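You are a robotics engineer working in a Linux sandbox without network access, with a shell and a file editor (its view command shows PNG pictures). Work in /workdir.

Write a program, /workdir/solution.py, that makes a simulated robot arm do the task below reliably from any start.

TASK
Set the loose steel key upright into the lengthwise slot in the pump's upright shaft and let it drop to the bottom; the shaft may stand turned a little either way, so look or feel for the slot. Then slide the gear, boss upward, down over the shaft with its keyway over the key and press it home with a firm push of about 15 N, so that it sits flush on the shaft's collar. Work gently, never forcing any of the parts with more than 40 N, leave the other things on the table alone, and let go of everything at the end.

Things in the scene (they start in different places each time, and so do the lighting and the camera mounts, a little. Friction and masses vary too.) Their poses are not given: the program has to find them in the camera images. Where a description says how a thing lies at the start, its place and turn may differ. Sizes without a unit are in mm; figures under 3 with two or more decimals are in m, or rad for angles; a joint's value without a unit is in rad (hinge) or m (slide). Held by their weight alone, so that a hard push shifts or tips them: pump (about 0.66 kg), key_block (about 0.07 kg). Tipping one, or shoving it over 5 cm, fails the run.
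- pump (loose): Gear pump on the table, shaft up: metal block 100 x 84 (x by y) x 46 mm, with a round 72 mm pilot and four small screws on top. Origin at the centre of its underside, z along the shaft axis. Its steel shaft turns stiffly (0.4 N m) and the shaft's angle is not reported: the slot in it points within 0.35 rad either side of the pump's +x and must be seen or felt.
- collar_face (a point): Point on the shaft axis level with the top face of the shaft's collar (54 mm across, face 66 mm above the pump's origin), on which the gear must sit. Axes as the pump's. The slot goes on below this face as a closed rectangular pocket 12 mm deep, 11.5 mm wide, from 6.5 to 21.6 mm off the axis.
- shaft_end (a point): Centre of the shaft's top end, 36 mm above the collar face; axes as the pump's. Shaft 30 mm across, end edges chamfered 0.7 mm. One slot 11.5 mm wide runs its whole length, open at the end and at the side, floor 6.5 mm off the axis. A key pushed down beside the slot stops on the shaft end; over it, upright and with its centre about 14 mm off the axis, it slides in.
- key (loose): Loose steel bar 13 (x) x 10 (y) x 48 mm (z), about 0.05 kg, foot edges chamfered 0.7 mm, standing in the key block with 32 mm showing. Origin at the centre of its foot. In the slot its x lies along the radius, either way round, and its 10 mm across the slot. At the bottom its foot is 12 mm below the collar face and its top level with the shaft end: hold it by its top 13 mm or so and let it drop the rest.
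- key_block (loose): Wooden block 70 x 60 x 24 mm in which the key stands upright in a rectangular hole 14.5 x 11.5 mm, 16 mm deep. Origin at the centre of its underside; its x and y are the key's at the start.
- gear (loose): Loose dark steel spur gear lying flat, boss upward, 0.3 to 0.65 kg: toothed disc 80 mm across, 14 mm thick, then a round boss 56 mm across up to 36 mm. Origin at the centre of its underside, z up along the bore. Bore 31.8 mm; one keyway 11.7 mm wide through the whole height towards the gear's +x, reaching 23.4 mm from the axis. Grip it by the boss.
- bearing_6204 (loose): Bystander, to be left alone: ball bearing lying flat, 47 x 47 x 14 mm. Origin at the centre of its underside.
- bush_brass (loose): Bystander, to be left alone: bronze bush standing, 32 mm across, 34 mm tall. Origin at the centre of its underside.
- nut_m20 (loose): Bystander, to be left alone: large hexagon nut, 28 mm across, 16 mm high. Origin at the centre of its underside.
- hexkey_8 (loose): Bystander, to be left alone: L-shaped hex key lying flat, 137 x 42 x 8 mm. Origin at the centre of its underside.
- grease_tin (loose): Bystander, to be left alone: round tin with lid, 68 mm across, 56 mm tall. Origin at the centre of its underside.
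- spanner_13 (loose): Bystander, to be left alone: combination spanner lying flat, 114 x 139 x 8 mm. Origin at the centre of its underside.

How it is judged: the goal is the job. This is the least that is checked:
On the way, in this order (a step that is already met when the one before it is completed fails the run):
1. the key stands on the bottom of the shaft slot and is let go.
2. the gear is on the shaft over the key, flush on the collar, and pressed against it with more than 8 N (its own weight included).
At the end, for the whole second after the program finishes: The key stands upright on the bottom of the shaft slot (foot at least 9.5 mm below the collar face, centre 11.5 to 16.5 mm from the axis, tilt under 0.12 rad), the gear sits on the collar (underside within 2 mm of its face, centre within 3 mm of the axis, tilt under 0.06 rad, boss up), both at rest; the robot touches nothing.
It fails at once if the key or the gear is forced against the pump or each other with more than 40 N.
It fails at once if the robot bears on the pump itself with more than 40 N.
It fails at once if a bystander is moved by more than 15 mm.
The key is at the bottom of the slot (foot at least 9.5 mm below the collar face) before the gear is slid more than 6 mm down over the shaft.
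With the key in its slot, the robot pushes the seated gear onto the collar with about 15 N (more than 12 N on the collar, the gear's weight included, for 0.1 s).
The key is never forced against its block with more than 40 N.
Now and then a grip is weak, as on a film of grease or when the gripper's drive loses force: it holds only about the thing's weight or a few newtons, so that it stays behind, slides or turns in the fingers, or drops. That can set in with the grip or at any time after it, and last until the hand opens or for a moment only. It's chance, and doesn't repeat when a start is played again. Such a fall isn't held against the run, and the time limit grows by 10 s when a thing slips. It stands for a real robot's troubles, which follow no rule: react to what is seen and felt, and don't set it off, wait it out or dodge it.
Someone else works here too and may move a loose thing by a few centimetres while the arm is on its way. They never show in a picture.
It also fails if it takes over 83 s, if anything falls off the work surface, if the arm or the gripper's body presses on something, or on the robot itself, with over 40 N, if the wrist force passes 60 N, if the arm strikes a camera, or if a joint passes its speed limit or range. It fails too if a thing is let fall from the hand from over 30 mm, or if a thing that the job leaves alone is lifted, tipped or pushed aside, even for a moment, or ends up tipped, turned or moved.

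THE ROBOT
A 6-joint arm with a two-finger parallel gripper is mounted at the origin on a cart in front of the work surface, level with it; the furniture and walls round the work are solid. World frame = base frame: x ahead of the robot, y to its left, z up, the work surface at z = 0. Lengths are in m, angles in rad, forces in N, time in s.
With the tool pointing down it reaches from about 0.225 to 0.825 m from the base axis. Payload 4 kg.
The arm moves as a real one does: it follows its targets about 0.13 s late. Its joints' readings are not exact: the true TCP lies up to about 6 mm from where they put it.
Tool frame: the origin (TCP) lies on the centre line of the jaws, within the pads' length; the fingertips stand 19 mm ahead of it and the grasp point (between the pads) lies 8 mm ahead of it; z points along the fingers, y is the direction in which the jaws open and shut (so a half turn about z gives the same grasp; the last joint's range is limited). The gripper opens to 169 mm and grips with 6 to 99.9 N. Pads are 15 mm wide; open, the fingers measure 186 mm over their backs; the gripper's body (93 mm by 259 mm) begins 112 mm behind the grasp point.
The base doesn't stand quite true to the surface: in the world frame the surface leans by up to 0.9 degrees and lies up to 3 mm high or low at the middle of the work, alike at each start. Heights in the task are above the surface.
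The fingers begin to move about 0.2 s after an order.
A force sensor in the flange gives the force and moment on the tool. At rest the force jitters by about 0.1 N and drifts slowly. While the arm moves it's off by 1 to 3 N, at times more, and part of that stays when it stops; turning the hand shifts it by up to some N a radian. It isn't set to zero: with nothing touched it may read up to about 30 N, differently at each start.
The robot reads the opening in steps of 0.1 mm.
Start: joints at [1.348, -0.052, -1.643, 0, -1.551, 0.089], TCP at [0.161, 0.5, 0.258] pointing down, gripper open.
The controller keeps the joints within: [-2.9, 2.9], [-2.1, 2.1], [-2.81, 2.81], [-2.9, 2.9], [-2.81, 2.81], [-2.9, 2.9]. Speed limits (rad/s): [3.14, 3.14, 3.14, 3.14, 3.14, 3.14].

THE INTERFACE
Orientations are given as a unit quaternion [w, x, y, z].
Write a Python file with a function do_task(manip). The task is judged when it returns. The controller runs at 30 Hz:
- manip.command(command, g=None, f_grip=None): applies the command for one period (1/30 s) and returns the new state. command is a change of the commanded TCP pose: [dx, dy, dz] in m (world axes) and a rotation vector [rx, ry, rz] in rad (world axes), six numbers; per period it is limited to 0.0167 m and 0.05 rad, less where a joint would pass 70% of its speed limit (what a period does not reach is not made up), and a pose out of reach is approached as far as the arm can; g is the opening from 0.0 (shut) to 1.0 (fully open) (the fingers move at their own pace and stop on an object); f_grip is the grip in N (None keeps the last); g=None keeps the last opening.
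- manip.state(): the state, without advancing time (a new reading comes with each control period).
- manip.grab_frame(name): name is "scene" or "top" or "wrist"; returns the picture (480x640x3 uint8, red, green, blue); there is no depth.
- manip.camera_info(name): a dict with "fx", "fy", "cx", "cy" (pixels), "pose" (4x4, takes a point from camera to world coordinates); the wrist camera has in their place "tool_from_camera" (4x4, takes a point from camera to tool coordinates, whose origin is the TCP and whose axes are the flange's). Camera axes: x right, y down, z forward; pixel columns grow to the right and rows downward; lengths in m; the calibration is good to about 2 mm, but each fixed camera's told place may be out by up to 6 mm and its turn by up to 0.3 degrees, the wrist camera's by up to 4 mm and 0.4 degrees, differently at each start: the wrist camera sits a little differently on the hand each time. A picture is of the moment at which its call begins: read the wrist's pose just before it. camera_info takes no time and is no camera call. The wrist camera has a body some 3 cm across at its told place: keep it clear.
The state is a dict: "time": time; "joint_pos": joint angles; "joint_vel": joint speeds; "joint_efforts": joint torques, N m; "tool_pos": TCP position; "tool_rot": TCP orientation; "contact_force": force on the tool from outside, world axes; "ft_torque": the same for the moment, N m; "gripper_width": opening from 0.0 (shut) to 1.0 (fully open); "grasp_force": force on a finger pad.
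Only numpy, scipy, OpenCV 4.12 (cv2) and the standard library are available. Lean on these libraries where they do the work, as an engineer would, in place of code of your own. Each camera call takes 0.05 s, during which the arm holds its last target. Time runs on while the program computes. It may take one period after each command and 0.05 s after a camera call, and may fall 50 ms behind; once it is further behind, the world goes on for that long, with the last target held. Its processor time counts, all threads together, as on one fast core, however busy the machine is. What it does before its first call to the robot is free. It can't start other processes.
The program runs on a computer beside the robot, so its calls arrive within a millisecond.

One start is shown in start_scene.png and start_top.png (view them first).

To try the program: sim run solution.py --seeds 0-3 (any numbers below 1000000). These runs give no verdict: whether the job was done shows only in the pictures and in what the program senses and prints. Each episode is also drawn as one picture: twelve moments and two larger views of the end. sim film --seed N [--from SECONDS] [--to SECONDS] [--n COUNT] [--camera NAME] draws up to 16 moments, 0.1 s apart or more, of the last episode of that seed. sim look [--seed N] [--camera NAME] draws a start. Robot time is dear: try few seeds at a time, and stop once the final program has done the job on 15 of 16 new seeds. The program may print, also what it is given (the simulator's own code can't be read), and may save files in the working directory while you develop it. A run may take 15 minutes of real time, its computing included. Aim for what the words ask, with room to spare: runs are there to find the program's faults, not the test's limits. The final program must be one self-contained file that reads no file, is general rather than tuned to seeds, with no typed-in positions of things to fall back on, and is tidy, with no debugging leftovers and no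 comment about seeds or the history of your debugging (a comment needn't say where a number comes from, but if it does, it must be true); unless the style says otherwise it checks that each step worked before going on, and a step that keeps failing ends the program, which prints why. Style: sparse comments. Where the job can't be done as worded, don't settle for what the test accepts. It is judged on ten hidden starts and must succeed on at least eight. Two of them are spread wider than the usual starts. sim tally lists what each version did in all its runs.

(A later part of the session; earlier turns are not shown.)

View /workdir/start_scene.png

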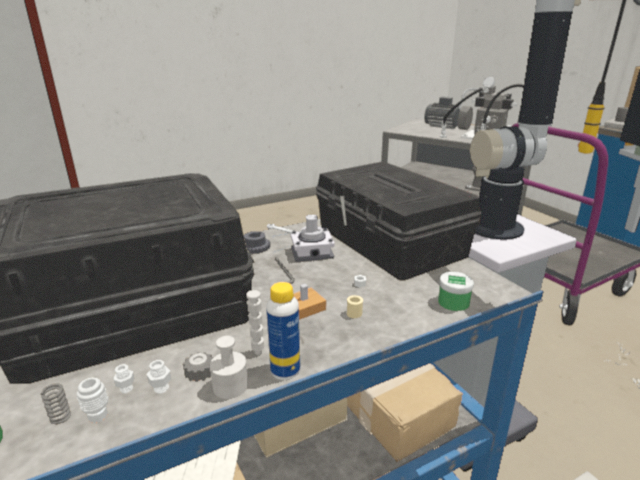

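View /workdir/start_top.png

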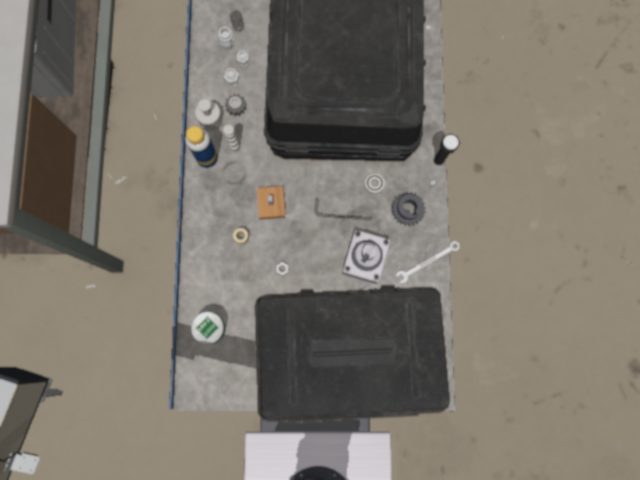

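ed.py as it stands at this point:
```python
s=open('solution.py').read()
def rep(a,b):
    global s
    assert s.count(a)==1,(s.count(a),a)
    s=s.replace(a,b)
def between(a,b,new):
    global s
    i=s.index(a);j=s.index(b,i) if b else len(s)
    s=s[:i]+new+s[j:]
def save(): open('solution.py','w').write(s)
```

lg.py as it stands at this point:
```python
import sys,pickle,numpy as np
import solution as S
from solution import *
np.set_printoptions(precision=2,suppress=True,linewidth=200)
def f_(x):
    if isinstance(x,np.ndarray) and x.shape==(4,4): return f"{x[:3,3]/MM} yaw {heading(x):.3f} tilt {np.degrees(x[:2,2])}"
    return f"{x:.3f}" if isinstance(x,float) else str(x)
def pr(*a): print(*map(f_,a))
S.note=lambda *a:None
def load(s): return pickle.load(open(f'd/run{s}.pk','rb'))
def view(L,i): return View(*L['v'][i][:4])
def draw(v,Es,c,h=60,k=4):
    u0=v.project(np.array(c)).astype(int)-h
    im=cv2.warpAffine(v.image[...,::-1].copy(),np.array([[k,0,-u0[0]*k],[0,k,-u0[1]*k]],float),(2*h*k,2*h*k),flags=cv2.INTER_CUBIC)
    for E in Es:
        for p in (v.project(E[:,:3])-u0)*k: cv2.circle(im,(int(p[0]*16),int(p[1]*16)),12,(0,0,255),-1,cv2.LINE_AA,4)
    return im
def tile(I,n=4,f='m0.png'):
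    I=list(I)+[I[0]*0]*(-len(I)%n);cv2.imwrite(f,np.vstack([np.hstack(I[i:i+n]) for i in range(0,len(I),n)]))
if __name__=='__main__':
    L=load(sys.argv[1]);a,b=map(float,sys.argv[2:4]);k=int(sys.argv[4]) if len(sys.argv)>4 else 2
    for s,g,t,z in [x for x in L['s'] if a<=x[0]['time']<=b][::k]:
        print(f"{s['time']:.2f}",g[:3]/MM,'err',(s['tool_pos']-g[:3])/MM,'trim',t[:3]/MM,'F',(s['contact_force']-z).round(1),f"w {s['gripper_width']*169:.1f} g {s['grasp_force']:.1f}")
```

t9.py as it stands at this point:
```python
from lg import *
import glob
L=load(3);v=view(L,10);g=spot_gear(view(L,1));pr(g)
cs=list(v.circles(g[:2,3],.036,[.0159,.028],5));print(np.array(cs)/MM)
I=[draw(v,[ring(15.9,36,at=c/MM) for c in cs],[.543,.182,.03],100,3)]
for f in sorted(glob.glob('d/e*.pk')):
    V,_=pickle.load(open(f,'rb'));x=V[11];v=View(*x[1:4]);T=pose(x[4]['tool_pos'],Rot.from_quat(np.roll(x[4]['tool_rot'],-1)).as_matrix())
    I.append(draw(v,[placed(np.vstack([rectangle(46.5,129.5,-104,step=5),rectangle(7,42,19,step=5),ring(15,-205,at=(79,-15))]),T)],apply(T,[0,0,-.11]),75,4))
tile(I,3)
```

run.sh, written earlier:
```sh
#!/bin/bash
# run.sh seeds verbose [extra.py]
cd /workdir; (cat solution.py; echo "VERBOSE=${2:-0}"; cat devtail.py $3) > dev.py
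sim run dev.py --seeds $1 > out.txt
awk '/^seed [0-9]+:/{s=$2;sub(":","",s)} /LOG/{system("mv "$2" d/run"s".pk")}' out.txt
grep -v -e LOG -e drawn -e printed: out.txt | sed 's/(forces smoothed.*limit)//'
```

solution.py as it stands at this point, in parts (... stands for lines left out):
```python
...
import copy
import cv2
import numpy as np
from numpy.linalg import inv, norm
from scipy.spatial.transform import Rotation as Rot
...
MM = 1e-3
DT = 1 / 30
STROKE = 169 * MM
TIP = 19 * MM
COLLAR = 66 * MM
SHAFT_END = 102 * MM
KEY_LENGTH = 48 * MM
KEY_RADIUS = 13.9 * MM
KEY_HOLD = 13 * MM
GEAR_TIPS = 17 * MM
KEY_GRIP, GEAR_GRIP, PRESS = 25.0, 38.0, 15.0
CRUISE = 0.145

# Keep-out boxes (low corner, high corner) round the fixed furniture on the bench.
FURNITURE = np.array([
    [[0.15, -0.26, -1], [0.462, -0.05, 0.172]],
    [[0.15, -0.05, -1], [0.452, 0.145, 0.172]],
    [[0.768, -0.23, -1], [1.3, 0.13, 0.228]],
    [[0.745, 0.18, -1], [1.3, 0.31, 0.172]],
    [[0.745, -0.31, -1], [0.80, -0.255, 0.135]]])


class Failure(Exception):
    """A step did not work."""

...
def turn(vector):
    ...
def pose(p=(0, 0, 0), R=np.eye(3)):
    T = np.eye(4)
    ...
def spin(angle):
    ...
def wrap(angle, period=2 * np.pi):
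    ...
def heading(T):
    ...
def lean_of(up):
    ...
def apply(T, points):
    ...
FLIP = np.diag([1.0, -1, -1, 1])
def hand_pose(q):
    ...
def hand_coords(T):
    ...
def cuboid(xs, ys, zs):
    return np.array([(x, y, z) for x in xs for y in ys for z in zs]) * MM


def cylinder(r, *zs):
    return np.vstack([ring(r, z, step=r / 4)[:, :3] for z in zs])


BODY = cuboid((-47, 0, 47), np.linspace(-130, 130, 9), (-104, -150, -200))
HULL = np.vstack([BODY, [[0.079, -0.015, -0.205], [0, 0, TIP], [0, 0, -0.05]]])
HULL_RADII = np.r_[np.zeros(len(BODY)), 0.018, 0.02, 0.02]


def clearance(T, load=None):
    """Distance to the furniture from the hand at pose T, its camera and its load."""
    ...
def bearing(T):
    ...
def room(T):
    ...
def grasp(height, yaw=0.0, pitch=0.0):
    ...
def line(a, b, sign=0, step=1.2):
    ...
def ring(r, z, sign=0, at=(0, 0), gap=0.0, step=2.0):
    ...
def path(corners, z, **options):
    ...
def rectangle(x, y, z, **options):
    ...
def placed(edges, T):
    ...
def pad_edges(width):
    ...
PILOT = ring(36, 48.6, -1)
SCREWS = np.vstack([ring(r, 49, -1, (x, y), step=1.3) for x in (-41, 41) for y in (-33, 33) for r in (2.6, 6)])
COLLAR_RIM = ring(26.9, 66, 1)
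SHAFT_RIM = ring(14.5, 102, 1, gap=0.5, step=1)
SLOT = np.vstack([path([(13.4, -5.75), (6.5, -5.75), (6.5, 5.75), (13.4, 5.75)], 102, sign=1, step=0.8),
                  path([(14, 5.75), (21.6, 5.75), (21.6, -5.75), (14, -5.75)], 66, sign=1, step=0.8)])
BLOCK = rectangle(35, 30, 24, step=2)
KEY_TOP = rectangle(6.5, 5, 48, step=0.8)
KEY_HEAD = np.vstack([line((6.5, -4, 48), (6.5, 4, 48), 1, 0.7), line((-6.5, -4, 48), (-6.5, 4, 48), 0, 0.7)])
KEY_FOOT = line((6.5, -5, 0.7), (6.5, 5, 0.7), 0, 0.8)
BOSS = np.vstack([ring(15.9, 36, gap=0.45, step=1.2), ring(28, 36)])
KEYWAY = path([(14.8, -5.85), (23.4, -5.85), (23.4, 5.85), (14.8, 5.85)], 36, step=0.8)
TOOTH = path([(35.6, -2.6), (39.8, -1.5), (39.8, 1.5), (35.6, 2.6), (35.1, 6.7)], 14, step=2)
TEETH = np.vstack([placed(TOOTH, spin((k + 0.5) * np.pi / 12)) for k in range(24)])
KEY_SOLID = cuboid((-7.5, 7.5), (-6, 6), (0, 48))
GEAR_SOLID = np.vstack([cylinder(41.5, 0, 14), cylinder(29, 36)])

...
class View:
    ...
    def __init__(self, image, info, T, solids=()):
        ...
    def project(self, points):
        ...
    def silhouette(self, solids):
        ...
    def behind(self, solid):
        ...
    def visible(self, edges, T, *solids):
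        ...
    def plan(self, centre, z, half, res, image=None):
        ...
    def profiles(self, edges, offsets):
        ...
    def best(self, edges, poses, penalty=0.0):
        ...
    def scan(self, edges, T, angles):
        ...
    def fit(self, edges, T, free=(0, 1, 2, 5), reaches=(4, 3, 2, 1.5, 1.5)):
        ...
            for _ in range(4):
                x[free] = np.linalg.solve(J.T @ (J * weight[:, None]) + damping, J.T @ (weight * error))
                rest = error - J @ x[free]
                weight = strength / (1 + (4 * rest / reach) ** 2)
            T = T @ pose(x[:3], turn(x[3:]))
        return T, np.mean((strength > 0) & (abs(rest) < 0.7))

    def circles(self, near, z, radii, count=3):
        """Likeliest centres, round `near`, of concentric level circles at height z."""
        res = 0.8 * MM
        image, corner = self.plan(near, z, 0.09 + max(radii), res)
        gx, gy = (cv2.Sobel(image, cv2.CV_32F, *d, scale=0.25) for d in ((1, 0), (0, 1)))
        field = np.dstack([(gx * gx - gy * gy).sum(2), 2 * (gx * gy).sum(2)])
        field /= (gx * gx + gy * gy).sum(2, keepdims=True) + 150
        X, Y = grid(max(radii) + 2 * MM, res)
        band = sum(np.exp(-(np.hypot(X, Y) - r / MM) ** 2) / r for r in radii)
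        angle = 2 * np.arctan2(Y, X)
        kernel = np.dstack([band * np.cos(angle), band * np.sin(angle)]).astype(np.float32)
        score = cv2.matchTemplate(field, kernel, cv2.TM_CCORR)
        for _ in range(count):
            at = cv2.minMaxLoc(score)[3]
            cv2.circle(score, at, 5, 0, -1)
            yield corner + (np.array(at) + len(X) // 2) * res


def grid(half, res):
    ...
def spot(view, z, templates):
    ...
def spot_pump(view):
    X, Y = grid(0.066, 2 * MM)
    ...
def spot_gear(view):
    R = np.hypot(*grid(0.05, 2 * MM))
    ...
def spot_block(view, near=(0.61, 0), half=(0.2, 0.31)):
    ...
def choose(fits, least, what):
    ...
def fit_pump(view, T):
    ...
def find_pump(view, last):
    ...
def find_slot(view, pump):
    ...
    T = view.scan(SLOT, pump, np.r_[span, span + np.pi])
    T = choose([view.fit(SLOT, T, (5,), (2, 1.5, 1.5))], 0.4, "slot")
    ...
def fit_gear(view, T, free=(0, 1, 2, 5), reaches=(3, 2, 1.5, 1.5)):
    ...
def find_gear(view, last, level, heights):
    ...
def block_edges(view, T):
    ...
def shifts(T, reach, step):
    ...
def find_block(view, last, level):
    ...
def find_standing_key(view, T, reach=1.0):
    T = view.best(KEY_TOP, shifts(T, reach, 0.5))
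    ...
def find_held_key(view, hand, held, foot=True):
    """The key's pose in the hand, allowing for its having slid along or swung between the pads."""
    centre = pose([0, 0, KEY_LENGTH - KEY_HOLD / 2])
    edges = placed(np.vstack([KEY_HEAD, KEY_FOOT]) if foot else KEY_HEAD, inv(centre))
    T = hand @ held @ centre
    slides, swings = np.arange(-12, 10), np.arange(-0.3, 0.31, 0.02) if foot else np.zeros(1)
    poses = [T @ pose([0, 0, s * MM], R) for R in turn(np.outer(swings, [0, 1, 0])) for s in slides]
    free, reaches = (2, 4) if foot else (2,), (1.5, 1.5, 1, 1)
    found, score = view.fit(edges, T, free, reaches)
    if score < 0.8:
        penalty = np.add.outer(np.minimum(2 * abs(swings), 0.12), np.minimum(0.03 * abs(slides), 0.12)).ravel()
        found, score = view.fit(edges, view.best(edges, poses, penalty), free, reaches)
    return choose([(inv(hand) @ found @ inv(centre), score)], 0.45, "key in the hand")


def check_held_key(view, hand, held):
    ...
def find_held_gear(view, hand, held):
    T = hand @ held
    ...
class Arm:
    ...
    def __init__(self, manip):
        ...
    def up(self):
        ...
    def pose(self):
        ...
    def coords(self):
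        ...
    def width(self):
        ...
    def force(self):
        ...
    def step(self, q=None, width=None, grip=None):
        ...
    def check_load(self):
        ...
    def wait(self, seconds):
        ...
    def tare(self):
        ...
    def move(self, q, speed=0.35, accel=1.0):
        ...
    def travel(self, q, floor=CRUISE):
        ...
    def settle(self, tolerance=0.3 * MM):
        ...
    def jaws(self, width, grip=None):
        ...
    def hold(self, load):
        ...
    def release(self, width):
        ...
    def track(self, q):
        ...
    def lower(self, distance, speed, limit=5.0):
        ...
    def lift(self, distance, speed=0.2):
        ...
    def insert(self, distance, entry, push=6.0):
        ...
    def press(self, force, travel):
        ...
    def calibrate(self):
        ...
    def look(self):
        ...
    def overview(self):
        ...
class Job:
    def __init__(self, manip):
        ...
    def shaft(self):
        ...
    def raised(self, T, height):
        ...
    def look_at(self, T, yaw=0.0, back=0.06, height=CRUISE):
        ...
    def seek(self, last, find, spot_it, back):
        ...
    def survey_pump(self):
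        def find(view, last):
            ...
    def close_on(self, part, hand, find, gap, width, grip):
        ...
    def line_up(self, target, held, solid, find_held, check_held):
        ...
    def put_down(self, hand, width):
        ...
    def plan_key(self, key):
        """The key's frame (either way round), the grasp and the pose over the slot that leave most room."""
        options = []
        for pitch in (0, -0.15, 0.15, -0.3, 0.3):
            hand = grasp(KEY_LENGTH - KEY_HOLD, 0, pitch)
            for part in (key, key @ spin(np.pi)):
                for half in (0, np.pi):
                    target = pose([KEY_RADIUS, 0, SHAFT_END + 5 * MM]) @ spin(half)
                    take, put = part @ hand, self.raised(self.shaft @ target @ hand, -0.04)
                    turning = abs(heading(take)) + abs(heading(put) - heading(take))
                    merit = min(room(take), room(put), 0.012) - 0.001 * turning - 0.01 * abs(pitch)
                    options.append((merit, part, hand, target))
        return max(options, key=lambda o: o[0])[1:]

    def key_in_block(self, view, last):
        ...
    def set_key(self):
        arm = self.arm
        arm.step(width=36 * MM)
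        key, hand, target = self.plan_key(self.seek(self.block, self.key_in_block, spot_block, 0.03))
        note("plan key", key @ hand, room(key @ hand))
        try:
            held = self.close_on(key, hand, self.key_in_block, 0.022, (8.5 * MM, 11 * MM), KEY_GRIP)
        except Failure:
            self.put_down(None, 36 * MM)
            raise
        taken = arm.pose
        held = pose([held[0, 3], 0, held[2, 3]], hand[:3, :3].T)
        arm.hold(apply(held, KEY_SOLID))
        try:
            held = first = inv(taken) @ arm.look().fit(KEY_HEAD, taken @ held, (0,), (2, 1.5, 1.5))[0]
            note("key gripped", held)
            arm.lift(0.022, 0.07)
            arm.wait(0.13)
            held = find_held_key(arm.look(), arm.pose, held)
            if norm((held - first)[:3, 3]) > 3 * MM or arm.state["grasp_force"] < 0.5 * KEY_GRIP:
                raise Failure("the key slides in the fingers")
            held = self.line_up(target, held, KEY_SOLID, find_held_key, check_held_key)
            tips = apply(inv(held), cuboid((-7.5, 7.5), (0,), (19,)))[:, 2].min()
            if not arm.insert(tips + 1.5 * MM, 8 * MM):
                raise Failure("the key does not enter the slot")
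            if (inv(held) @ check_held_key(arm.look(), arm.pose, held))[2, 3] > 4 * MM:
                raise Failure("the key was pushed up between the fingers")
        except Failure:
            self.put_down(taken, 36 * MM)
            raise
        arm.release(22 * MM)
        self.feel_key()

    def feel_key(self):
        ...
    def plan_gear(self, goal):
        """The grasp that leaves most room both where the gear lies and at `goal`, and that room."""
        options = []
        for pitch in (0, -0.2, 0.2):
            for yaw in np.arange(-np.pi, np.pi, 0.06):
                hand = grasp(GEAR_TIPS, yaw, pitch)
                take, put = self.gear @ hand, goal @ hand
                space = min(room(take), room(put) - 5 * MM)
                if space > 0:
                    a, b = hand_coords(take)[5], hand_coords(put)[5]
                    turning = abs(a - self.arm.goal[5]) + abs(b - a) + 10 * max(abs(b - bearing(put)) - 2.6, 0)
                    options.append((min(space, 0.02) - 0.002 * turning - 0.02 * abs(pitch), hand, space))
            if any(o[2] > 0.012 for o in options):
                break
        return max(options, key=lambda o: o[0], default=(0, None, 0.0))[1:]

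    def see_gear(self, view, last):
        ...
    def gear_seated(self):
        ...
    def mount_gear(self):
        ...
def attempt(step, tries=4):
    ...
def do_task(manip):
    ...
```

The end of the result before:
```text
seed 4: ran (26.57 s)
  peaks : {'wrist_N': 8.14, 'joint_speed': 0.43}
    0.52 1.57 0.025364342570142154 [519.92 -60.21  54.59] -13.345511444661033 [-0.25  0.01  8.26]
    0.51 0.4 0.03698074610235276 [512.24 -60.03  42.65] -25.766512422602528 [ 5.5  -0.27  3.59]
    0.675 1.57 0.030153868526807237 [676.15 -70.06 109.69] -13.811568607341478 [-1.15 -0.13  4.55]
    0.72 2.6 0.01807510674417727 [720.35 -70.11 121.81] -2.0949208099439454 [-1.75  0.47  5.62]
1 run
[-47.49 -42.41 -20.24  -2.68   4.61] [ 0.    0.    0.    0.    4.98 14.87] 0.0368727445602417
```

```bash
cd /workdir; cat > e3.py <<'E'
from ed import *
rep("[0.462, -0.05, 0.172]","[0.462, -0.05, 0.166]");rep("[0.452, 0.145, 0.172]","[0.452, 0.145, 0.166]")
rep("""    [[0.768, -0.23, -1], [1.3, 0.13, 0.228]],
""","""    [[0.768, -0.23, -1], [1.3, 0.13, 0.218]],
    [[0.8, -0.23, -1], [1.3, 0.13, 0.23]],
""")
rep("(-104, -150, -200))","(-104, -150, -190, -230))")
between("    def circles(","def grid(",'''    def circles(self, near, z, radii):
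        """Likely centres of concentric level circles at height z: the best close to `near`, then further off."""
        res = 0.8 * MM
        image, corner = self.plan(near, z, 0.09 + max(radii), res)
        hidden = self.plan(near, z, 0.09 + max(radii), res, self.hidden)[0]
        gx, gy = (cv2.Sobel(image, cv2.CV_32F, *d, scale=0.25) for d in ((1, 0), (0, 1)))
        field = np.dstack([(gx * gx - gy * gy).sum(2), 2 * (gx * gy).sum(2)])
        field *= (hidden[..., None] == 0) / ((gx * gx + gy * gy).sum(2, keepdims=True) + 60)
        X, Y = grid(max(radii) + 2 * MM, res)
        band = sum(np.exp(-(np.hypot(X, Y) - r / MM) ** 2) / r ** 2 for r in radii)
        angle = 2 * np.arctan2(Y, X)
        kernel = np.dstack([band * np.cos(angle), band * np.sin(angle)]).astype(np.float32)
        score = cv2.matchTemplate(field, kernel, cv2.TM_CCORR)
        close = cv2.circle(np.zeros(score.shape, np.uint8), (len(score) // 2,) * 2, round(0.035 / res), 1, -1)
        for mask in (close, close, None, None, None):
            at = cv2.minMaxLoc(score, mask)[3]
            cv2.circle(score, at, 5, 0, -1)
            yield corner + (np.array(at) + len(X) // 2) * res


''')
rep("""KEY_HEAD = np.vstack([line((6.5, -4, 48), (6.5, 4, 48), 1, 0.7), line((-6.5, -4, 48), (-6.5, 4, 48), 0, 0.7)])
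KEY_FOOT = line((6.5, -5, 0.7), (6.5, 5, 0.7), 0, 0.8)
""","""KEY_HEAD = np.vstack([line((x, -4, 48), (x, 4, 48), 0, 0.7) for x in (-6.5, 6.5)])
""")
rep("""    edges = placed(np.vstack([KEY_HEAD, KEY_FOOT]) if foot else KEY_HEAD, inv(centre))
""","""    side = apply(inv(hand @ held), view.t)[0]
    foot, x = foot and side > 0.03, 6.5
    edges = placed(np.vstack([KEY_HEAD, KEY_FOOT]) if foot else KEY_HEAD, inv(centre))
""")
rep("""    side = apply(inv(hand @ held), view.t)[0]
    foot, x = foot and side > 0.03, 6.5
""","""    foot = foot and apply(inv(hand @ held), view.t)[0] > 0.03
""")
rep("BOSS = np","KEY_FOOT = line((6.5, -5, 0.7), (6.5, 5, 0.7), 0, 0.8)\nBOSS = np")
rep("for pitch in (0, -0.15, 0.15, -0.3, 0.3):","for pitch in np.arange(-0.6, 0.61, 0.15):")
rep("for pitch in (0, -0.2, 0.2):","for pitch in (0, 0.2, -0.2, 0.35, -0.35):")
save()
E
python3 e3.py; time ./run.sh 7-14 1 > /dev/null; cat > brief.sh <<'E'
grep -E "^seed .*(ran|:)|peaks|Trying|Done|Stopped|insert|feel|plan|press |Error|File" out.txt | grep -v drawn | sed 's/(forces smoothed.*limit)//'
E
sh brief.sh
```

```text
seed 7: ran (45.33 s, 0.12 s of it while the program computed)
  peaks : {'wrist_N': 15.79, 'joint_speed': 0.38}
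      4.7 v3 plan key [525.52  70.25  63.51] yaw -0.427 tilt [-16.02   7.74] 0.0120
    Trying again: the part slipped out of the fingers.
     10.9 v6 plan key [524.5   69.69  63.15] yaw -0.427 tilt [-16.02   7.74] 0.0114
     21.0 v11 insert 0.0358 0.0363 0.0000 [0.39 0.18 0.64]
     23.8 v12 feel -0.0008
     26.2 v13 plan gear [ 612.3  -211.75   33.46] yaw -0.317 tilt [-0.66  0.72] 0.0307
     40.9 v18 insert 0.0364 0.0370 0.0000 [ 0.07  0.08 -0.04]
     42.5 v18 press 0.0097 [-4.85 -1.17 20.31]
    Done: the key is in its slot and the gear is pressed home.
seed 8: ran (39.74 s, 0.07 s of it while the program computed)
  peaks : {'wrist_N': 15.5, 'joint_speed': 0.46}; upsets: ['pump was moved 16 mm at 3.7 s']
      5.8 v3 plan key [ 595.01 -191.44   59.06] yaw -0.568 tilt [-0.4   0.86] 0.0297
     16.2 v8 insert 0.0356 0.0360 0.0000 [-0.17 -0.6   0.25]
     18.6 v9 feel 0.0010
     20.2 v10 plan gear [681.03 102.12  37.8 ] yaw 2.989 tilt [10.86 -0.86] 0.0186
     35.4 v16 insert 0.0363 0.0370 0.0000 [-0.03  0.18  1.12]
     36.9 v16 press 0.0092 [-3.24  2.64 20.47]
    Done: the key is in its slot and the gear is pressed home.
seed 9: ran (37.48 s, 0.06 s of it while the program computed)
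  peaks : {'wrist_N': 16.98, 'joint_speed': 0.42}; upsets: ['pump was moved 22 mm at 5.1 s']
      6.8 v3 plan key [658.75 225.05  64.21] yaw -0.380 tilt [ 7.62 -2.25] 0.0211
     17.6 v8 insert 0.0345 0.0350 0.0000 [ 0.   -0.32  0.61]
     20.1 v9 feel 0.0013
     21.8 v10 plan gear [ 636.53 -243.19   35.63] yaw -0.010 tilt [-0.34  0.92] 0.0356
     33.1 v15 insert 0.0363 0.0370 0.0000 [ 0.08 -0.56 -0.29]
     34.7 v15 press 0.0097 [-3.7   1.06 20.4 ]
    Done: the key is in its slot and the gear is pressed home.
seed 10: ran (38.38 s, 0.06 s of it while the program computed)
  peaks : {'wrist_N': 14.97, 'joint_speed': 0.47}
      5.7 v3 plan key [ 587.46 -159.31   59.25] yaw -0.027 tilt [-0.48  1.09] 0.0767
     16.6 v8 insert 0.0357 0.0362 0.0000 [ 0.25 -0.22  0.08]
     18.9 v9 feel 0.0008
     20.6 v10 plan gear [623.11 138.55  37.01] yaw -1.833 tilt [-0.48  1.09] 0.0181
     34.0 v15 insert 0.0367 0.0370 0.0000 [ 0.61 -0.73  0.94]
     35.6 v15 press 0.0101 [-2.94 -0.84 19.53]
    Done: the key is in its slot and the gear is pressed home.
seed 11: ran (37.88 s, 0.1 s of it while the program computed)
  peaks : {'wrist_N': 17.01, 'joint_speed': 0.59}
      5.8 v3 plan key [ 629.51 -180.18   59.42] yaw 0.447 tilt [-0.69  0.34] 0.0309
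     16.6 v8 insert 0.0353 0.0358 0.0000 [0.48 0.6  0.19]
     19.0 v9 feel 0.0009
     20.8 v10 plan gear [618.08 118.69  36.73] yaw -0.019 tilt [-0.69  0.34] 0.0361
     33.5 v15 insert 0.0363 0.0370 0.0000 [-0.26 -0.25 -0.65]
     35.1 v15 press 0.0091 [-6.08 -0.92 21.27]
    Done: the key is in its slot and the gear is pressed home.
seed 12: ran (39.9 s)
  peaks : {'wrist_N': 15.33, 'joint_speed': 0.59}
      5.9 v3 plan key [672.2  201.32  64.66] yaw -0.770 tilt [ 17.62 -16.23] 0.0080
     17.7 v9 insert 0.0358 0.0363 0.0000 [-0.27 -0.54 -0.2 ]
     20.5 v10 feel 0.0031
     22.6 v11 plan gear [ 656.94 -250.1    33.31] yaw -0.048 tilt [-0.39  1.14] 0.0203
     35.6 v16 insert 0.0363 0.0370 0.0000 [ 0.22 -0.41 -0.42]
     37.1 v16 press 0.0093 [-3.66  0.19 18.69]
    Done: the key is in its slot and the gear is pressed home.
seed 13: ran (54.18 s, 0.07 s of it while the program computed)
  peaks : {'wrist_N': 15.42, 'joint_speed': 0.5}; upsets: ['pump was moved 32 mm at 2.5 s']
      5.7 v3 plan key [ 662.6  -100.77   61.44] yaw -0.634 tilt [13.09 -9.6 ] 0.0158
     15.6 v8 insert 0.0358 0.0363 0.0000 [-0.06 -0.22 -0.94]
    Trying again: the key was pushed up between the fingers.
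     22.9 v10 plan key [ 662.61 -100.59   61.53] yaw -0.633 tilt [13.09 -9.59] 0.0159
     32.4 v15 insert 0.0360 0.0364 0.0000 [ 0.07 -0.03  0.07]
     35.0 v16 feel 0.0026
     37.1 v17 plan gear [567.88 229.03  38.6 ] yaw -0.076 tilt [-0.58  0.45] 0.0218
     49.9 v22 insert 0.0363 0.0370 0.0000 [-0.   -0.13  0.82]
     51.4 v22 press 0.0089 [-3.56 -0.15 21.22]
    Done: the key is in its slot and the gear is pressed home.
seed 14: ran (26.83 s, 0.05 s of it while the program computed)
  peaks : {'wrist_N': 9.05, 'joint_speed': 0.25}
      4.9 v3 plan key [600.48 249.5   63.67] yaw -0.035 tilt [-0.41  0.98] 0.0945
    Trying again: the key slides in the fingers.
     11.6 v7 plan key [597.94 249.75  63.42] yaw -0.035 tilt [-0.41  0.98] 0.0951
    Trying again: the grip did not take.
     16.7 v9 plan key [598.09 249.87  63.64] yaw -0.036 tilt [-0.41  0.98] 0.0952
    Trying again: the grip did not take.
     21.7 v11 plan key [598.09 249.86  63.63] yaw -0.036 tilt [-0.41  0.98] 0.0952
    Stopped: the grip did not take.

real	5m32.500s
user	0m0.097s
sys	0m0.067s
```

```bash
cd /workdir; sed -n '/^seed 13:/,/^seed 7 drawn/p' out.txt | grep -v gear | cut -c1-120; python3 lg.py 7 7 9 2;  python3 lg.py 14 7 10.5 3; python3 lg.py 14 13.5 15.2 3
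cat > t9.py <<'E'
from lg import *
I=[]
for s,vs in((13,(5,6,8,9)),(14,(4,5,6,8))):
    L=load(s)
    for i in vs:
        v=view(L,i);n=[x[2] for x in L['n'] if x[1]==i and x[2][0] in('key','key in the hand','key gripped')][0];T=n[1]
        if n[0]!='key':T=L['v'][i][4]@T
        I.append(draw(v,[placed(np.vstack([KEY_TOP[::2],KEY_FOOT]),T)],apply(T,[0,0,.03]),40,6))
tile(I)
E
python3 t9.py
```

View /workdir/m0.png

```text
seed 13: ran (54.18 s, 0.07 s of it while the program computed)
  peaks (forces smoothed over 0.04 s; joint_speed as a share of its limit): {'wrist_N': 15.42, 'joint_speed': 0.5}; upse
  printed:
      0.0 v0 pair of finger pads [ 0.65  2.73 -2.96] yaw 0.003 tilt [0. 0.] 0.7698
      4.3 v2 pump [638.29  12.95  -0.77] yaw -0.234 tilt [0. 0.] 0.9440
      4.3 v2 slot [637.41  13.28  -0.7 ] yaw 2.619 tilt [ 1.02 -0.36] 0.7419
      4.3 v2 slot [637.8   13.37  -0.67] yaw 2.618 tilt [ 0.58 -0.45] 0.9677
      5.7 v3 key block [ 664.7  -102.04   -1.97] yaw -0.634 tilt [ 0.58 -0.45] 0.9939
      5.7 v3 key [ 664.77 -102.35    6.03] yaw -0.634 tilt [ 0.58 -0.45] 1.0000
      5.7 v3 plan key [ 662.6  -100.77   61.44] yaw -0.634 tilt [13.09 -9.6 ] 0.0158
      7.4 v4 key block [ 663.94 -103.53   -2.77] yaw -0.635 tilt [ 0.58 -0.45] 1.0000
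      7.4 v4 key [ 664.22 -103.65    5.22] yaw -0.635 tilt [ 0.58 -0.45] 0.9821
      8.9 v5 key gripped [-13.53   0.    53.88] yaw -0.000 tilt [16.93  0.  ]
      9.7 v6 key in the hand [-13.77  -0.    54.65] yaw 0.000 tilt [16.93  0.  ] 0.9545
     11.8 v7 key in the hand [-13.45  -0.    53.61] yaw 0.000 tilt [16.93  0.  ] 0.7727
     11.8 v7 pump [637.81  13.53  -0.83] yaw -0.234 tilt [ 0.58 -0.45] 0.9664
     12.7 v8 key in the hand [-13.72  -0.    54.48] yaw 0.000 tilt [16.93  0.  ] 0.9545
     12.7 v8 pump [637.79  12.28  -2.72] yaw -0.234 tilt [ 0.58 -0.45] 0.9327
     15.6 v8 insert 0.0358 0.0363 0.0000 [-0.06 -0.22 -0.94]
     15.6 v9 key in the hand [-10.67  -0.    44.61] yaw 0.000 tilt [16.93  0.  ] 0.7273
    Trying again: the key was pushed up between the fingers.
     22.9 v10 key block [ 663.99 -102.02   -1.87] yaw -0.633 tilt [ 0.58 -0.45] 0.9091
     22.9 v10 key [ 664.79 -102.16    6.12] yaw -0.633 tilt [ 0.58 -0.45] 0.9464
     22.9 v10 plan key [ 662.61 -100.59   61.53] yaw -0.633 tilt [13.09 -9.59] 0.0159
     24.2 v11 key block [ 663.28 -103.53   -2.88] yaw -0.631 tilt [ 0.58 -0.45] 1.0000
     24.2 v11 key [ 664.16 -103.66    5.11] yaw -0.631 tilt [ 0.58 -0.45] 0.9821
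     25.7 v12 key gripped [-12.94  -0.    53.76] yaw -0.000 tilt [16.93  0.  ]
     26.5 v13 key in the hand [-13.    -0.    53.93] yaw -0.000 tilt [16.93  0.  ] 1.0000
     28.6 v14 key in the hand [-12.18   0.    51.3 ] yaw -0.000 tilt [16.93 -0.  ] 0.8636
     28.6 v14 pump [637.62  13.27  -0.87] yaw -0.231 tilt [ 0.58 -0.45] 0.9440
     29.5 v15 key in the hand [-12.98  -0.    53.86] yaw -0.000 tilt [16.93 -0.  ] 1.0000
     29.5 v15 pump [637.61  12.01  -2.49] yaw -0.232 tilt [ 0.58 -0.45] 0.9429
     32.4 v15 insert 0.0360 0.0364 0.0000 [ 0.07 -0.03  0.07]
     32.4 v16 key in the hand [-13.16   0.    54.47] yaw -0.000 tilt [16.93 -0.  ] 0.6364
     35.0 v16 feel 0.0026
     37.1 v17 seat [ 168.98 -153.62    2.67] yaw 2.588 tilt [-0.  0.]
     41.2 v19 weight 7.0941
     45.9 v21 pump [637.92  13.43  -0.56] yaw -0.233 tilt [ 0.58 -0.45] 0.9164
     47.1 v22 pump [638.01  13.55  -1.09] yaw -0.234 tilt [ 0.58 -0.45] 0.8686
     49.9 v22 insert 0.0363 0.0370 0.0000 [-0.   -0.13  0.82]
     51.4 v22 press 0.0089 [-3.56 -0.15 21.22]
     51.5 v22 pressed at [-0.36 -0.01 66.21] yaw 0.004 tilt [0.08 0.07]
     52.8 v23 seat [ 0.1  -0.21 65.63] yaw 0.007 tilt [-0. -0.]
    LOG /workdir/d/r9085285062133.pk
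seed 14: ran (26.83 s, 0.05 s of it while the program computed)
  peaks (forces smoothed over 0.04 s; joint_speed as a share of its limit): {'wrist_N': 9.05, 'joint_speed': 0.25}
  printed:
      0.0 v0 pair of finger pads [-1.15  1.11 -1.87] yaw -0.000 tilt [0. 0.] 0.9048
      3.4 v2 pump [564.9   90.36  -1.26] yaw 0.361 tilt [0. 0.] 0.9720
      3.4 v2 slot [564.75  90.99  -1.14] yaw -2.672 tilt [ 0.16 -0.69] 0.9032
      3.4 v2 slot [564.54  91.25  -1.32] yaw -2.681 tilt [ 0.41 -0.98] 1.0000
      4.9 v3 key block [599.8  250.64   1.69] yaw -0.035 tilt [ 0.41 -0.98] 1.0000
      4.9 v3 key [600.09 250.43   9.68] yaw -0.035 tilt [ 0.41 -0.98] 0.8214
      4.9 v3 plan key [600.48 249.5   63.67] yaw -0.035 tilt [-0.41  0.98] 0.0945
      6.4 v4 key block [599.94 250.09   1.65] yaw -0.036 tilt [ 0.41 -0.98] 1.0000
      6.4 v4 key [600.45 250.02   9.65] yaw -0.036 tilt [ 0.41 -0.98] 0.7500
      7.9 v5 key gripped [ 0.22  0.   53.95] yaw -0.000 tilt [-0. -0.]
      8.7 v6 key in the hand [ 1.19  0.   54.55] yaw -0.000 tilt [-1.34 -0.  ] 0.9706
    Trying again: the key slides in the fingers.
     11.6 v7 key block [599.16 250.4    1.42] yaw -0.035 tilt [ 0.41 -0.98] 0.8562
     11.6 v7 key [597.56 250.67   9.43] yaw -0.035 tilt [ 0.41 -0.98] 0.8214
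     11.6 v7 plan key [597.94 249.75  63.42] yaw -0.035 tilt [-0.41  0.98] 0.0951
     12.7 v8 key block [599.35 249.96   2.11] yaw -0.036 tilt [ 0.41 -0.98] 0.9449
     12.7 v8 key [598.91 250.37  10.12] yaw -0.036 tilt [ 0.41 -0.98] 0.7857
    Trying again: the grip did not take.
     16.7 v9 key block [599.19 250.4    1.63] yaw -0.036 tilt [ 0.41 -0.98] 0.8000
     16.7 v9 key [597.7  250.79   9.65] yaw -0.036 tilt [ 0.41 -0.98] 0.8393
     16.7 v9 plan key [598.09 249.87  63.64] yaw -0.036 tilt [-0.41  0.98] 0.0952
     17.8 v10 key block [599.34 249.93   1.82] yaw -0.036 tilt [ 0.41 -0.98] 0.9609
     17.8 v10 key [599.   250.3    9.84] yaw -0.036 tilt [ 0.41 -0.98] 0.7679
    Trying again: the grip did not take.
     21.7 v11 key block [599.19 250.41   1.62] yaw -0.036 tilt [ 0.41 -0.98] 0.8375
     21.7 v11 key [597.71 250.78   9.64] yaw -0.036 tilt [ 0.41 -0.98] 0.8393
     21.7 v11 plan key [598.09 249.86  63.63] yaw -0.036 tilt [-0.41  0.98] 0.0952
     22.8 v12 key block [599.43 249.94   2.  ] yaw -0.037 tilt [ 0.41 -0.98] 0.9531
     22.8 v12 key [599.06 250.33  10.02] yaw -0.037 tilt [ 0.41 -0.98] 0.8036
    Stopped: the grip did not take.
    LOG /workdir/d/r9024293244506.pk
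seed 7 drawn, picture: /workdir/pics/film_19_7.png
7.00 [526.24  70.53  71.54] err [ 0.74 -0.73  6.15] trim [-2.07  0.77 -0.41] F [-0.2 -0.1 -0.5] w 36.1 g 0.0
7.07 [526.21  70.56  68.87] err [ 0.45 -0.76  5.74] trim [-2.13  0.83 -0.41] F [-0.5 -0.2 -0.5] w 36.1 g 0.0
7.13 [526.18  70.6   66.21] err [ 0.22 -0.8   5.38] trim [-2.17  0.9  -0.41] F [-0.3  0.1 -0.3] w 36.1 g 0.0
7.20 [526.15  70.62  64.21] err [ 0.06 -0.83  4.43] trim [-2.18  0.98 -0.41] F [-0.3  0.1 -0.1] w 36.1 g 0.0
7.27 [526.15  70.62  64.21] err [-0.16 -0.81  1.87] trim [-2.17  1.06 -0.41] F [ 0.3  0.1 -0.6] w 36.1 g 0.0
7.33 [526.15  70.62  64.21] err [-0.32 -0.68  0.5 ] trim [-2.15  1.13 -0.41] F [ 0.6  0.3 -1. ] w 36.1 g 0.0
7.40 [526.15  70.62  64.21] err [-0.29 -0.49  0.03] trim [-2.13  1.17 -0.41] F [ 0.   0.5 -0.5] w 36.1 g 0.0
7.47 [526.15  70.62  64.21] err [-0.22 -0.32 -0.09] trim [-2.13  1.17 -0.41] F [ 0.3  0.3 -0.4] w 36.1 g 0.0
7.53 [526.15  70.62  64.21] err [-0.21 -0.19 -0.12] trim [-2.13  1.17 -0.41] F [-0.2  0.4 -0.4] w 36.1 g 0.0
7.60 [526.15  70.62  64.21] err [-0.2  -0.09 -0.13] trim [-2.13  1.17 -0.41] F [ 0.1  0.5 -0.1] w 27.4 g 0.0
7.67 [526.15  70.62  64.21] err [-0.21 -0.02 -0.13] trim [-2.13  1.17 -0.41] F [0.1 0.4 0. ] w 12.6 g 0.0
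7.73 [526.15  70.62  64.21] err [-0.21  0.03 -0.13] trim [-2.13  1.17 -0.41] F [0.3 0.4 0.2] w 9.7 g 25.0
7.80 [526.15  70.62  64.21] err [-0.22  0.05 -0.13] trim [-2.13  1.17 -0.41] F [0.4 0.1 0.5] w 9.7 g 25.0
7.92 [526.16  70.62  64.46] err [-0.22  0.08 -0.38] trim [-2.13  1.17 -0.41] F [0.2 0.3 0.2] w 9.9 g 8.0
7.98 [526.17  70.6   65.89] err [-0.24  0.11 -1.81] trim [-2.13  1.17 -0.41] F [ 0.2  0.1 -0.1] w 9.9 g 4.0
8.05 [526.21  70.56  68.83] err [-0.28  0.14 -4.75] trim [-2.13  1.17 -0.41] F [0.1 0.3 0.3] w 9.9 g 3.9
8.12 [526.25  70.51  72.93] err [-1.17  0.12 -8.57] trim [-2.13  1.17 -0.41] F [-0.6  0.4 -1.9] w 9.9 g 3.9
8.18 [526.31  70.45  77.48] err [ -2.33   0.11 -10.94] trim [-2.13  1.17 -0.41] F [-0.4  0.2 -3.2] w 9.9 g 3.9
8.25 [526.35  70.4   81.59] err [ -2.22   0.21 -10.77] trim [-2.13  1.17 -0.41] F [-0.3 -0.6 -2.4] w 9.9 g 3.9
8.32 [526.39  70.37  84.52] err [-1.65  0.34 -8.78] trim [-2.13  1.17 -0.41] F [-1.   0.  -1.7] w 8.8 g 3.6
8.38 [526.4   70.35  85.95] err [-1.03  0.46 -5.74] trim [-2.13  1.17 -0.41] F [ 0.2  0.3 -1.4] w 2.3 g 0.0
8.45 [526.41  70.34  86.21] err [-0.6   0.52 -2.93] trim [-2.13  1.17 -0.41] F [ 0.2  0.3 -1. ] w 0.6 g 0.0
8.52 [526.41  70.34  86.21] err [-0.42  0.55 -1.33] trim [-2.13  1.17 -0.41] F [-0.1 -0.2 -0.7] w 0.4 g 0.0
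8.58 [526.41  70.34  86.21] err [-0.42  0.55 -0.72] trim [-2.13  1.17 -0.41] F [ 0.2 -0.2 -0.4] w 0.4 g 0.0
8.65 [526.41  70.34  86.21] err [-0.46  0.55 -0.53] trim [-2.13  1.17 -0.41] F [-0.  -0.3 -1.2] w 0.4 g 0.0
8.72 [526.41  70.34  86.21] err [-0.47  0.55 -0.45] trim [-2.13  1.17 -0.41] F [ 0.  -0.4 -1.3] w 9.1 g 0.0
8.78 [526.41  70.34  86.21] err [-0.46  0.55 -0.4 ] trim [-2.13  1.17 -0.41] F [ 0.1 -0.5 -1. ] w 23.8 g 0.0
8.85 [526.41  70.34  86.21] err [-0.43  0.55 -0.36] trim [-2.13  1.17 -0.41] F [ 0.  -0.2 -1.2] w 33.1 g 0.0
8.92 [526.41  70.34  86.21] err [-0.4   0.55 -0.31] trim [-2.13  1.17 -0.41] F [ 0.1 -0.5 -1.5] w 35.2 g 0.0
8.98 [526.41  70.34  86.21] err [-0.38  0.56 -0.28] trim [-2.13  1.17 -0.41] F [ 0.3 -0.1 -1.5] w 35.8 g 0.0
7.00 [600.91 248.93  73.63] err [ 0.02 -0.09  6.67] trim [-2.17  0.62 -0.27] F [-0.8  0.4  0.8] w 36.1 g 0.0
7.10 [600.88 248.99  69.64] err [-0.15 -0.17  6.14] trim [-2.16  0.62 -0.27] F [-0.6  0.3  0.4] w 36.1 g 0.0
7.20 [600.85 249.06  65.64] err [-0.24 -0.3   5.56] trim [-2.12  0.64 -0.27] F [ 0.3 -0.4  0.2] w 36.1 g 0.0
7.30 [600.84 249.1   63.64] err [-0.28 -0.38  3.19] trim [-2.08  0.68 -0.27] F [-0.1 -0.1  0.5] w 36.1 g 0.0
7.40 [600.84 249.1   63.64] err [-0.43 -0.47  0.57] trim [-2.03  0.74 -0.27] F [-0.2 -0.   0. ] w 36.1 g 0.0
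7.50 [600.84 249.1   63.64] err [-0.25 -0.38  0.05] trim [-2.01  0.76 -0.27] F [-0.2 -0.1  0.3] w 36.1 g 0.0
7.60 [600.84 249.1   63.64] err [-0.2  -0.36 -0.04] trim [-2.01  0.76 -0.27] F [-0.4  0.3 -0.1] w 36.1 g 0.0
7.70 [600.84 249.1   63.64] err [-0.19 -0.35 -0.06] trim [-2.01  0.76 -0.27] F [-0.3  0.1 -0.1] w 20.4 g 0.0
7.80 [600.84 249.1   63.64] err [-0.19 -0.34 -0.05] trim [-2.01  0.76 -0.27] F [-0.5  0.1  0.1] w 9.8 g 25.0
7.95 [600.84 249.1   63.67] err [-0.19 -0.35 -0.09] trim [-2.01  0.76 -0.27] F [-0.2  0.1  0.2] w 9.8 g 14.3
8.05 [600.85 249.07  65.32] err [-0.2  -0.32 -1.73] trim [-2.01  0.76 -0.27] F [-0.1  0.  -0.2] w 9.9 g 7.6
8.15 [600.89 248.98  70.2 ] err [-0.33 -0.28 -6.61] trim [-2.01  0.76 -0.27] F [ 1.1  0.6 -0.2] w 9.9 g 7.6
8.25 [600.93 248.87  76.91] err [ -2.23  -1.   -11.49] trim [-2.01  0.76 -0.27] F [-0.   0.1 -2.6] w 9.9 g 7.6
8.35 [600.98 248.77  82.66] err [ -1.98  -0.72 -10.4 ] trim [-2.01  0.76 -0.27] F [-0.4  0.5 -0.2] w 9.9 g 7.6
8.45 [600.99 248.72  85.38] err [-1.02 -0.17 -5.94] trim [-2.01  0.76 -0.27] F [-0.8  0.3 -0.1] w 9.9 g 7.6
8.55 [601.   248.72  85.63] err [-0.46 -0.01 -1.94] trim [-2.01  0.76 -0.27] F [ 0.3 -0.2 -0.9] w 9.9 g 7.6
8.65 [601.   248.72  85.63] err [-0.39 -0.1  -0.65] trim [-2.01  0.76 -0.27] F [-0.3  0.2 -0.7] w 9.9 g 7.6
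8.80 [601.   248.72  85.63] err [-0.4  -0.24 -0.39] trim [-2.01  0.76 -0.27] F [ 0.   0.4 -0.6] w 9.9 g 7.6
8.90 [600.99 248.73  84.8 ] err [-0.33 -0.28  0.53] trim [-2.01  0.76 -0.27] F [-0.3 -0.2  0.2] w 9.9 g 7.6
9.00 [600.97 248.78  82.3 ] err [-0.31 -0.33  3.04] trim [-1.96  0.8  -0.27] F [-0.1 -0.  -0.3] w 9.9 g 7.6
9.10 [600.95 248.82  79.8 ] err [-0.07 -0.27  5.52] trim [-1.91  0.84 -0.27] F [-1.4 -0.4 -0.1] w 9.9 g 7.6
9.20 [600.94 248.86  77.3 ] err [1.52 0.43 6.57] trim [-1.98  0.83 -0.27] F [0.4 0.  0.2] w 9.9 g 7.6
9.30 [600.92 248.91  74.8 ] err [1.74 0.47 5.61] trim [-2.23  0.74 -0.27] F [-0.5  0.2  1. ] w 9.9 g 7.6
9.40 [600.94 248.85  78.18] err [ 0.87  0.12 -0.16] trim [-2.43  0.68 -0.27] F [-0.5  0.1  9.9] w 9.8 g 25.0
9.50 [600.94 248.85  78.18] err [ 0.84  0.09 -0.17] trim [-2.43  0.68 -0.27] F [-0.1  0.1 10.3] w 9.8 g 25.0
9.60 [600.94 248.85  78.18] err [ 0.84  0.1  -0.15] trim [-2.43  0.68 -0.27] F [-0.2  0.2  9.9] w 9.8 g 25.0
9.70 [600.94 248.85  78.18] err [ 0.31 -0.15 -0.5 ] trim [-2.43  0.68 -0.27] F [-0.1 -0.1  2. ] w 25.4 g 0.0
9.80 [600.94 248.85  78.18] err [-0.43 -0.51 -0.64] trim [-2.43  0.68 -0.27] F [-0.1  0.1 -0.3] w 34.8 g 0.0
9.90 [600.94 248.85  78.18] err [-0.74 -0.67 -0.58] trim [-2.43  0.68 -0.27] F [-0.1 -0.3 -0. ] w 35.9 g 0.0
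10.00 [600.94 248.85  78.18] err [-0.77 -0.67 -0.52] trim [-2.43  0.68 -0.27] F [-0.2  0.2  1.2] w 36.1 g 0.0
10.10 [600.96 248.81  80.49] err [-0.79 -0.63 -2.86] trim [-2.43  0.68 -0.27] F [0.4 0.3 0.9] w 36.1 g 0.0
10.20 [601.03 248.63  90.87] err [ -1.45  -0.73 -12.47] trim [-2.43  0.68 -0.27] F [ 0.3  0.6 -1.7] w 36.1 g 0.0
10.30 [601.14 248.38 105.48] err [ -3.57  -1.42 -19.01] trim [-2.43  0.68 -0.27] F [-0.4  0.1 -1.8] w 36.1 g 0.0
10.40 [601.21 248.2  115.85] err [ -2.21  -0.53 -15.05] trim [-2.43  0.68 -0.27] F [-0.2 -1.1  1.1] w 36.1 g 0.0
10.50 [601.23 248.16 118.17] err [-0.57  0.14 -5.37] trim [-2.43  0.68 -0.27] F [-0.2 -0.8  1.9] w 36.1 g 0.0
13.50 [599.31 249.41  66.11] err [-0.06 -0.3   5.33] trim [-2.57  0.53 -0.22] F [ 0.1 -0.9  0.1] w 36.1 g 0.0
13.60 [599.3  249.44  64.11] err [-0.93 -0.78  3.09] trim [-2.51  0.59 -0.22] F [ 0.7 -1.1  0.1] w 36.1 g 0.0
13.70 [599.3  249.44  64.11] err [-1.19 -0.92  0.58] trim [-2.35  0.71 -0.22] F [ 1.1 -0.9 -0.5] w 36.1 g 0.0
13.80 [599.3  249.44  64.11] err [-0.78 -0.72  0.09] trim [-2.29  0.76 -0.22] F [ 0.6 -0.6 -0. ] w 36.1 g 0.0
13.90 [599.3  249.44  64.11] err [-0.61 -0.64 -0.01] trim [-2.29  0.76 -0.22] F [ 0.6 -0.4  0.1] w 36.1 g 0.0
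14.00 [599.3  249.44  64.11] err [-0.53 -0.61 -0.01] trim [-2.29  0.76 -0.22] F [ 0.6 -0.6  0.2] w 20.4 g 0.0
14.10 [599.3  249.44  64.11] err [-0.48 -0.58 -0.01] trim [-2.29  0.76 -0.22] F [ 0.7 -0.5 -0.1] w 3.1 g 0.0
14.20 [599.3  249.44  64.11] err [-0.45 -0.57 -0.01] trim [-2.29  0.76 -0.22] F [ 0.6 -0.4 -0.1] w 0.4 g 0.0
14.30 [599.3  249.44  64.11] err [-0.43 -0.56 -0.02] trim [-2.29  0.76 -0.22] F [ 0.6 -0.3 -0. ] w 0.4 g 0.0
14.40 [599.3  249.44  64.11] err [-0.42 -0.55 -0.01] trim [-2.29  0.76 -0.22] F [ 0.6 -0.4 -0.4] w 0.4 g 0.0
14.50 [599.3  249.44  64.11] err [-0.43 -0.56 -0.08] trim [-2.29  0.76 -0.22] F [ 0.6 -0.  -0.3] w 0.4 g 0.0
14.60 [599.3  249.44  64.11] err [-0.44 -0.56 -0.11] trim [-2.29  0.76 -0.22] F [ 0.4 -0.3 -0.3] w 16.0 g 0.0
14.70 [599.3  249.44  64.11] err [-0.44 -0.57 -0.12] trim [-2.29  0.76 -0.22] F [ 0.8 -0.4  0. ] w 33.1 g 0.0
14.80 [599.3  249.44  64.11] err [-0.44 -0.57 -0.12] trim [-2.29  0.76 -0.22] F [ 0.6 -0.4 -0.2] w 35.6 g 0.0
14.90 [599.3  249.44  64.11] err [-0.44 -0.57 -0.12] trim [-2.29  0.76 -0.22] F [ 0.5 -0.6 -0.2] w 35.9 g 0.0
15.00 [599.3  249.43  64.88] err [-0.45 -0.55 -0.89] trim [-2.29  0.76 -0.22] F [ 0.7 -0.5 -0.4] w 36.1 g 0.0
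15.10 [599.36 249.3   72.51] err [-0.52 -0.43 -8.52] trim [-2.29  0.76 -0.22] F [ 0.5 -0.6 -0.4] w 36.1 g 0.0
15.20 [599.46 249.06  86.6 ] err [ -1.48  -0.58 -18.82] trim [-2.29  0.76 -0.22] F [-0.5 -0.3 -2.2] w 36.1 g 0.0
```

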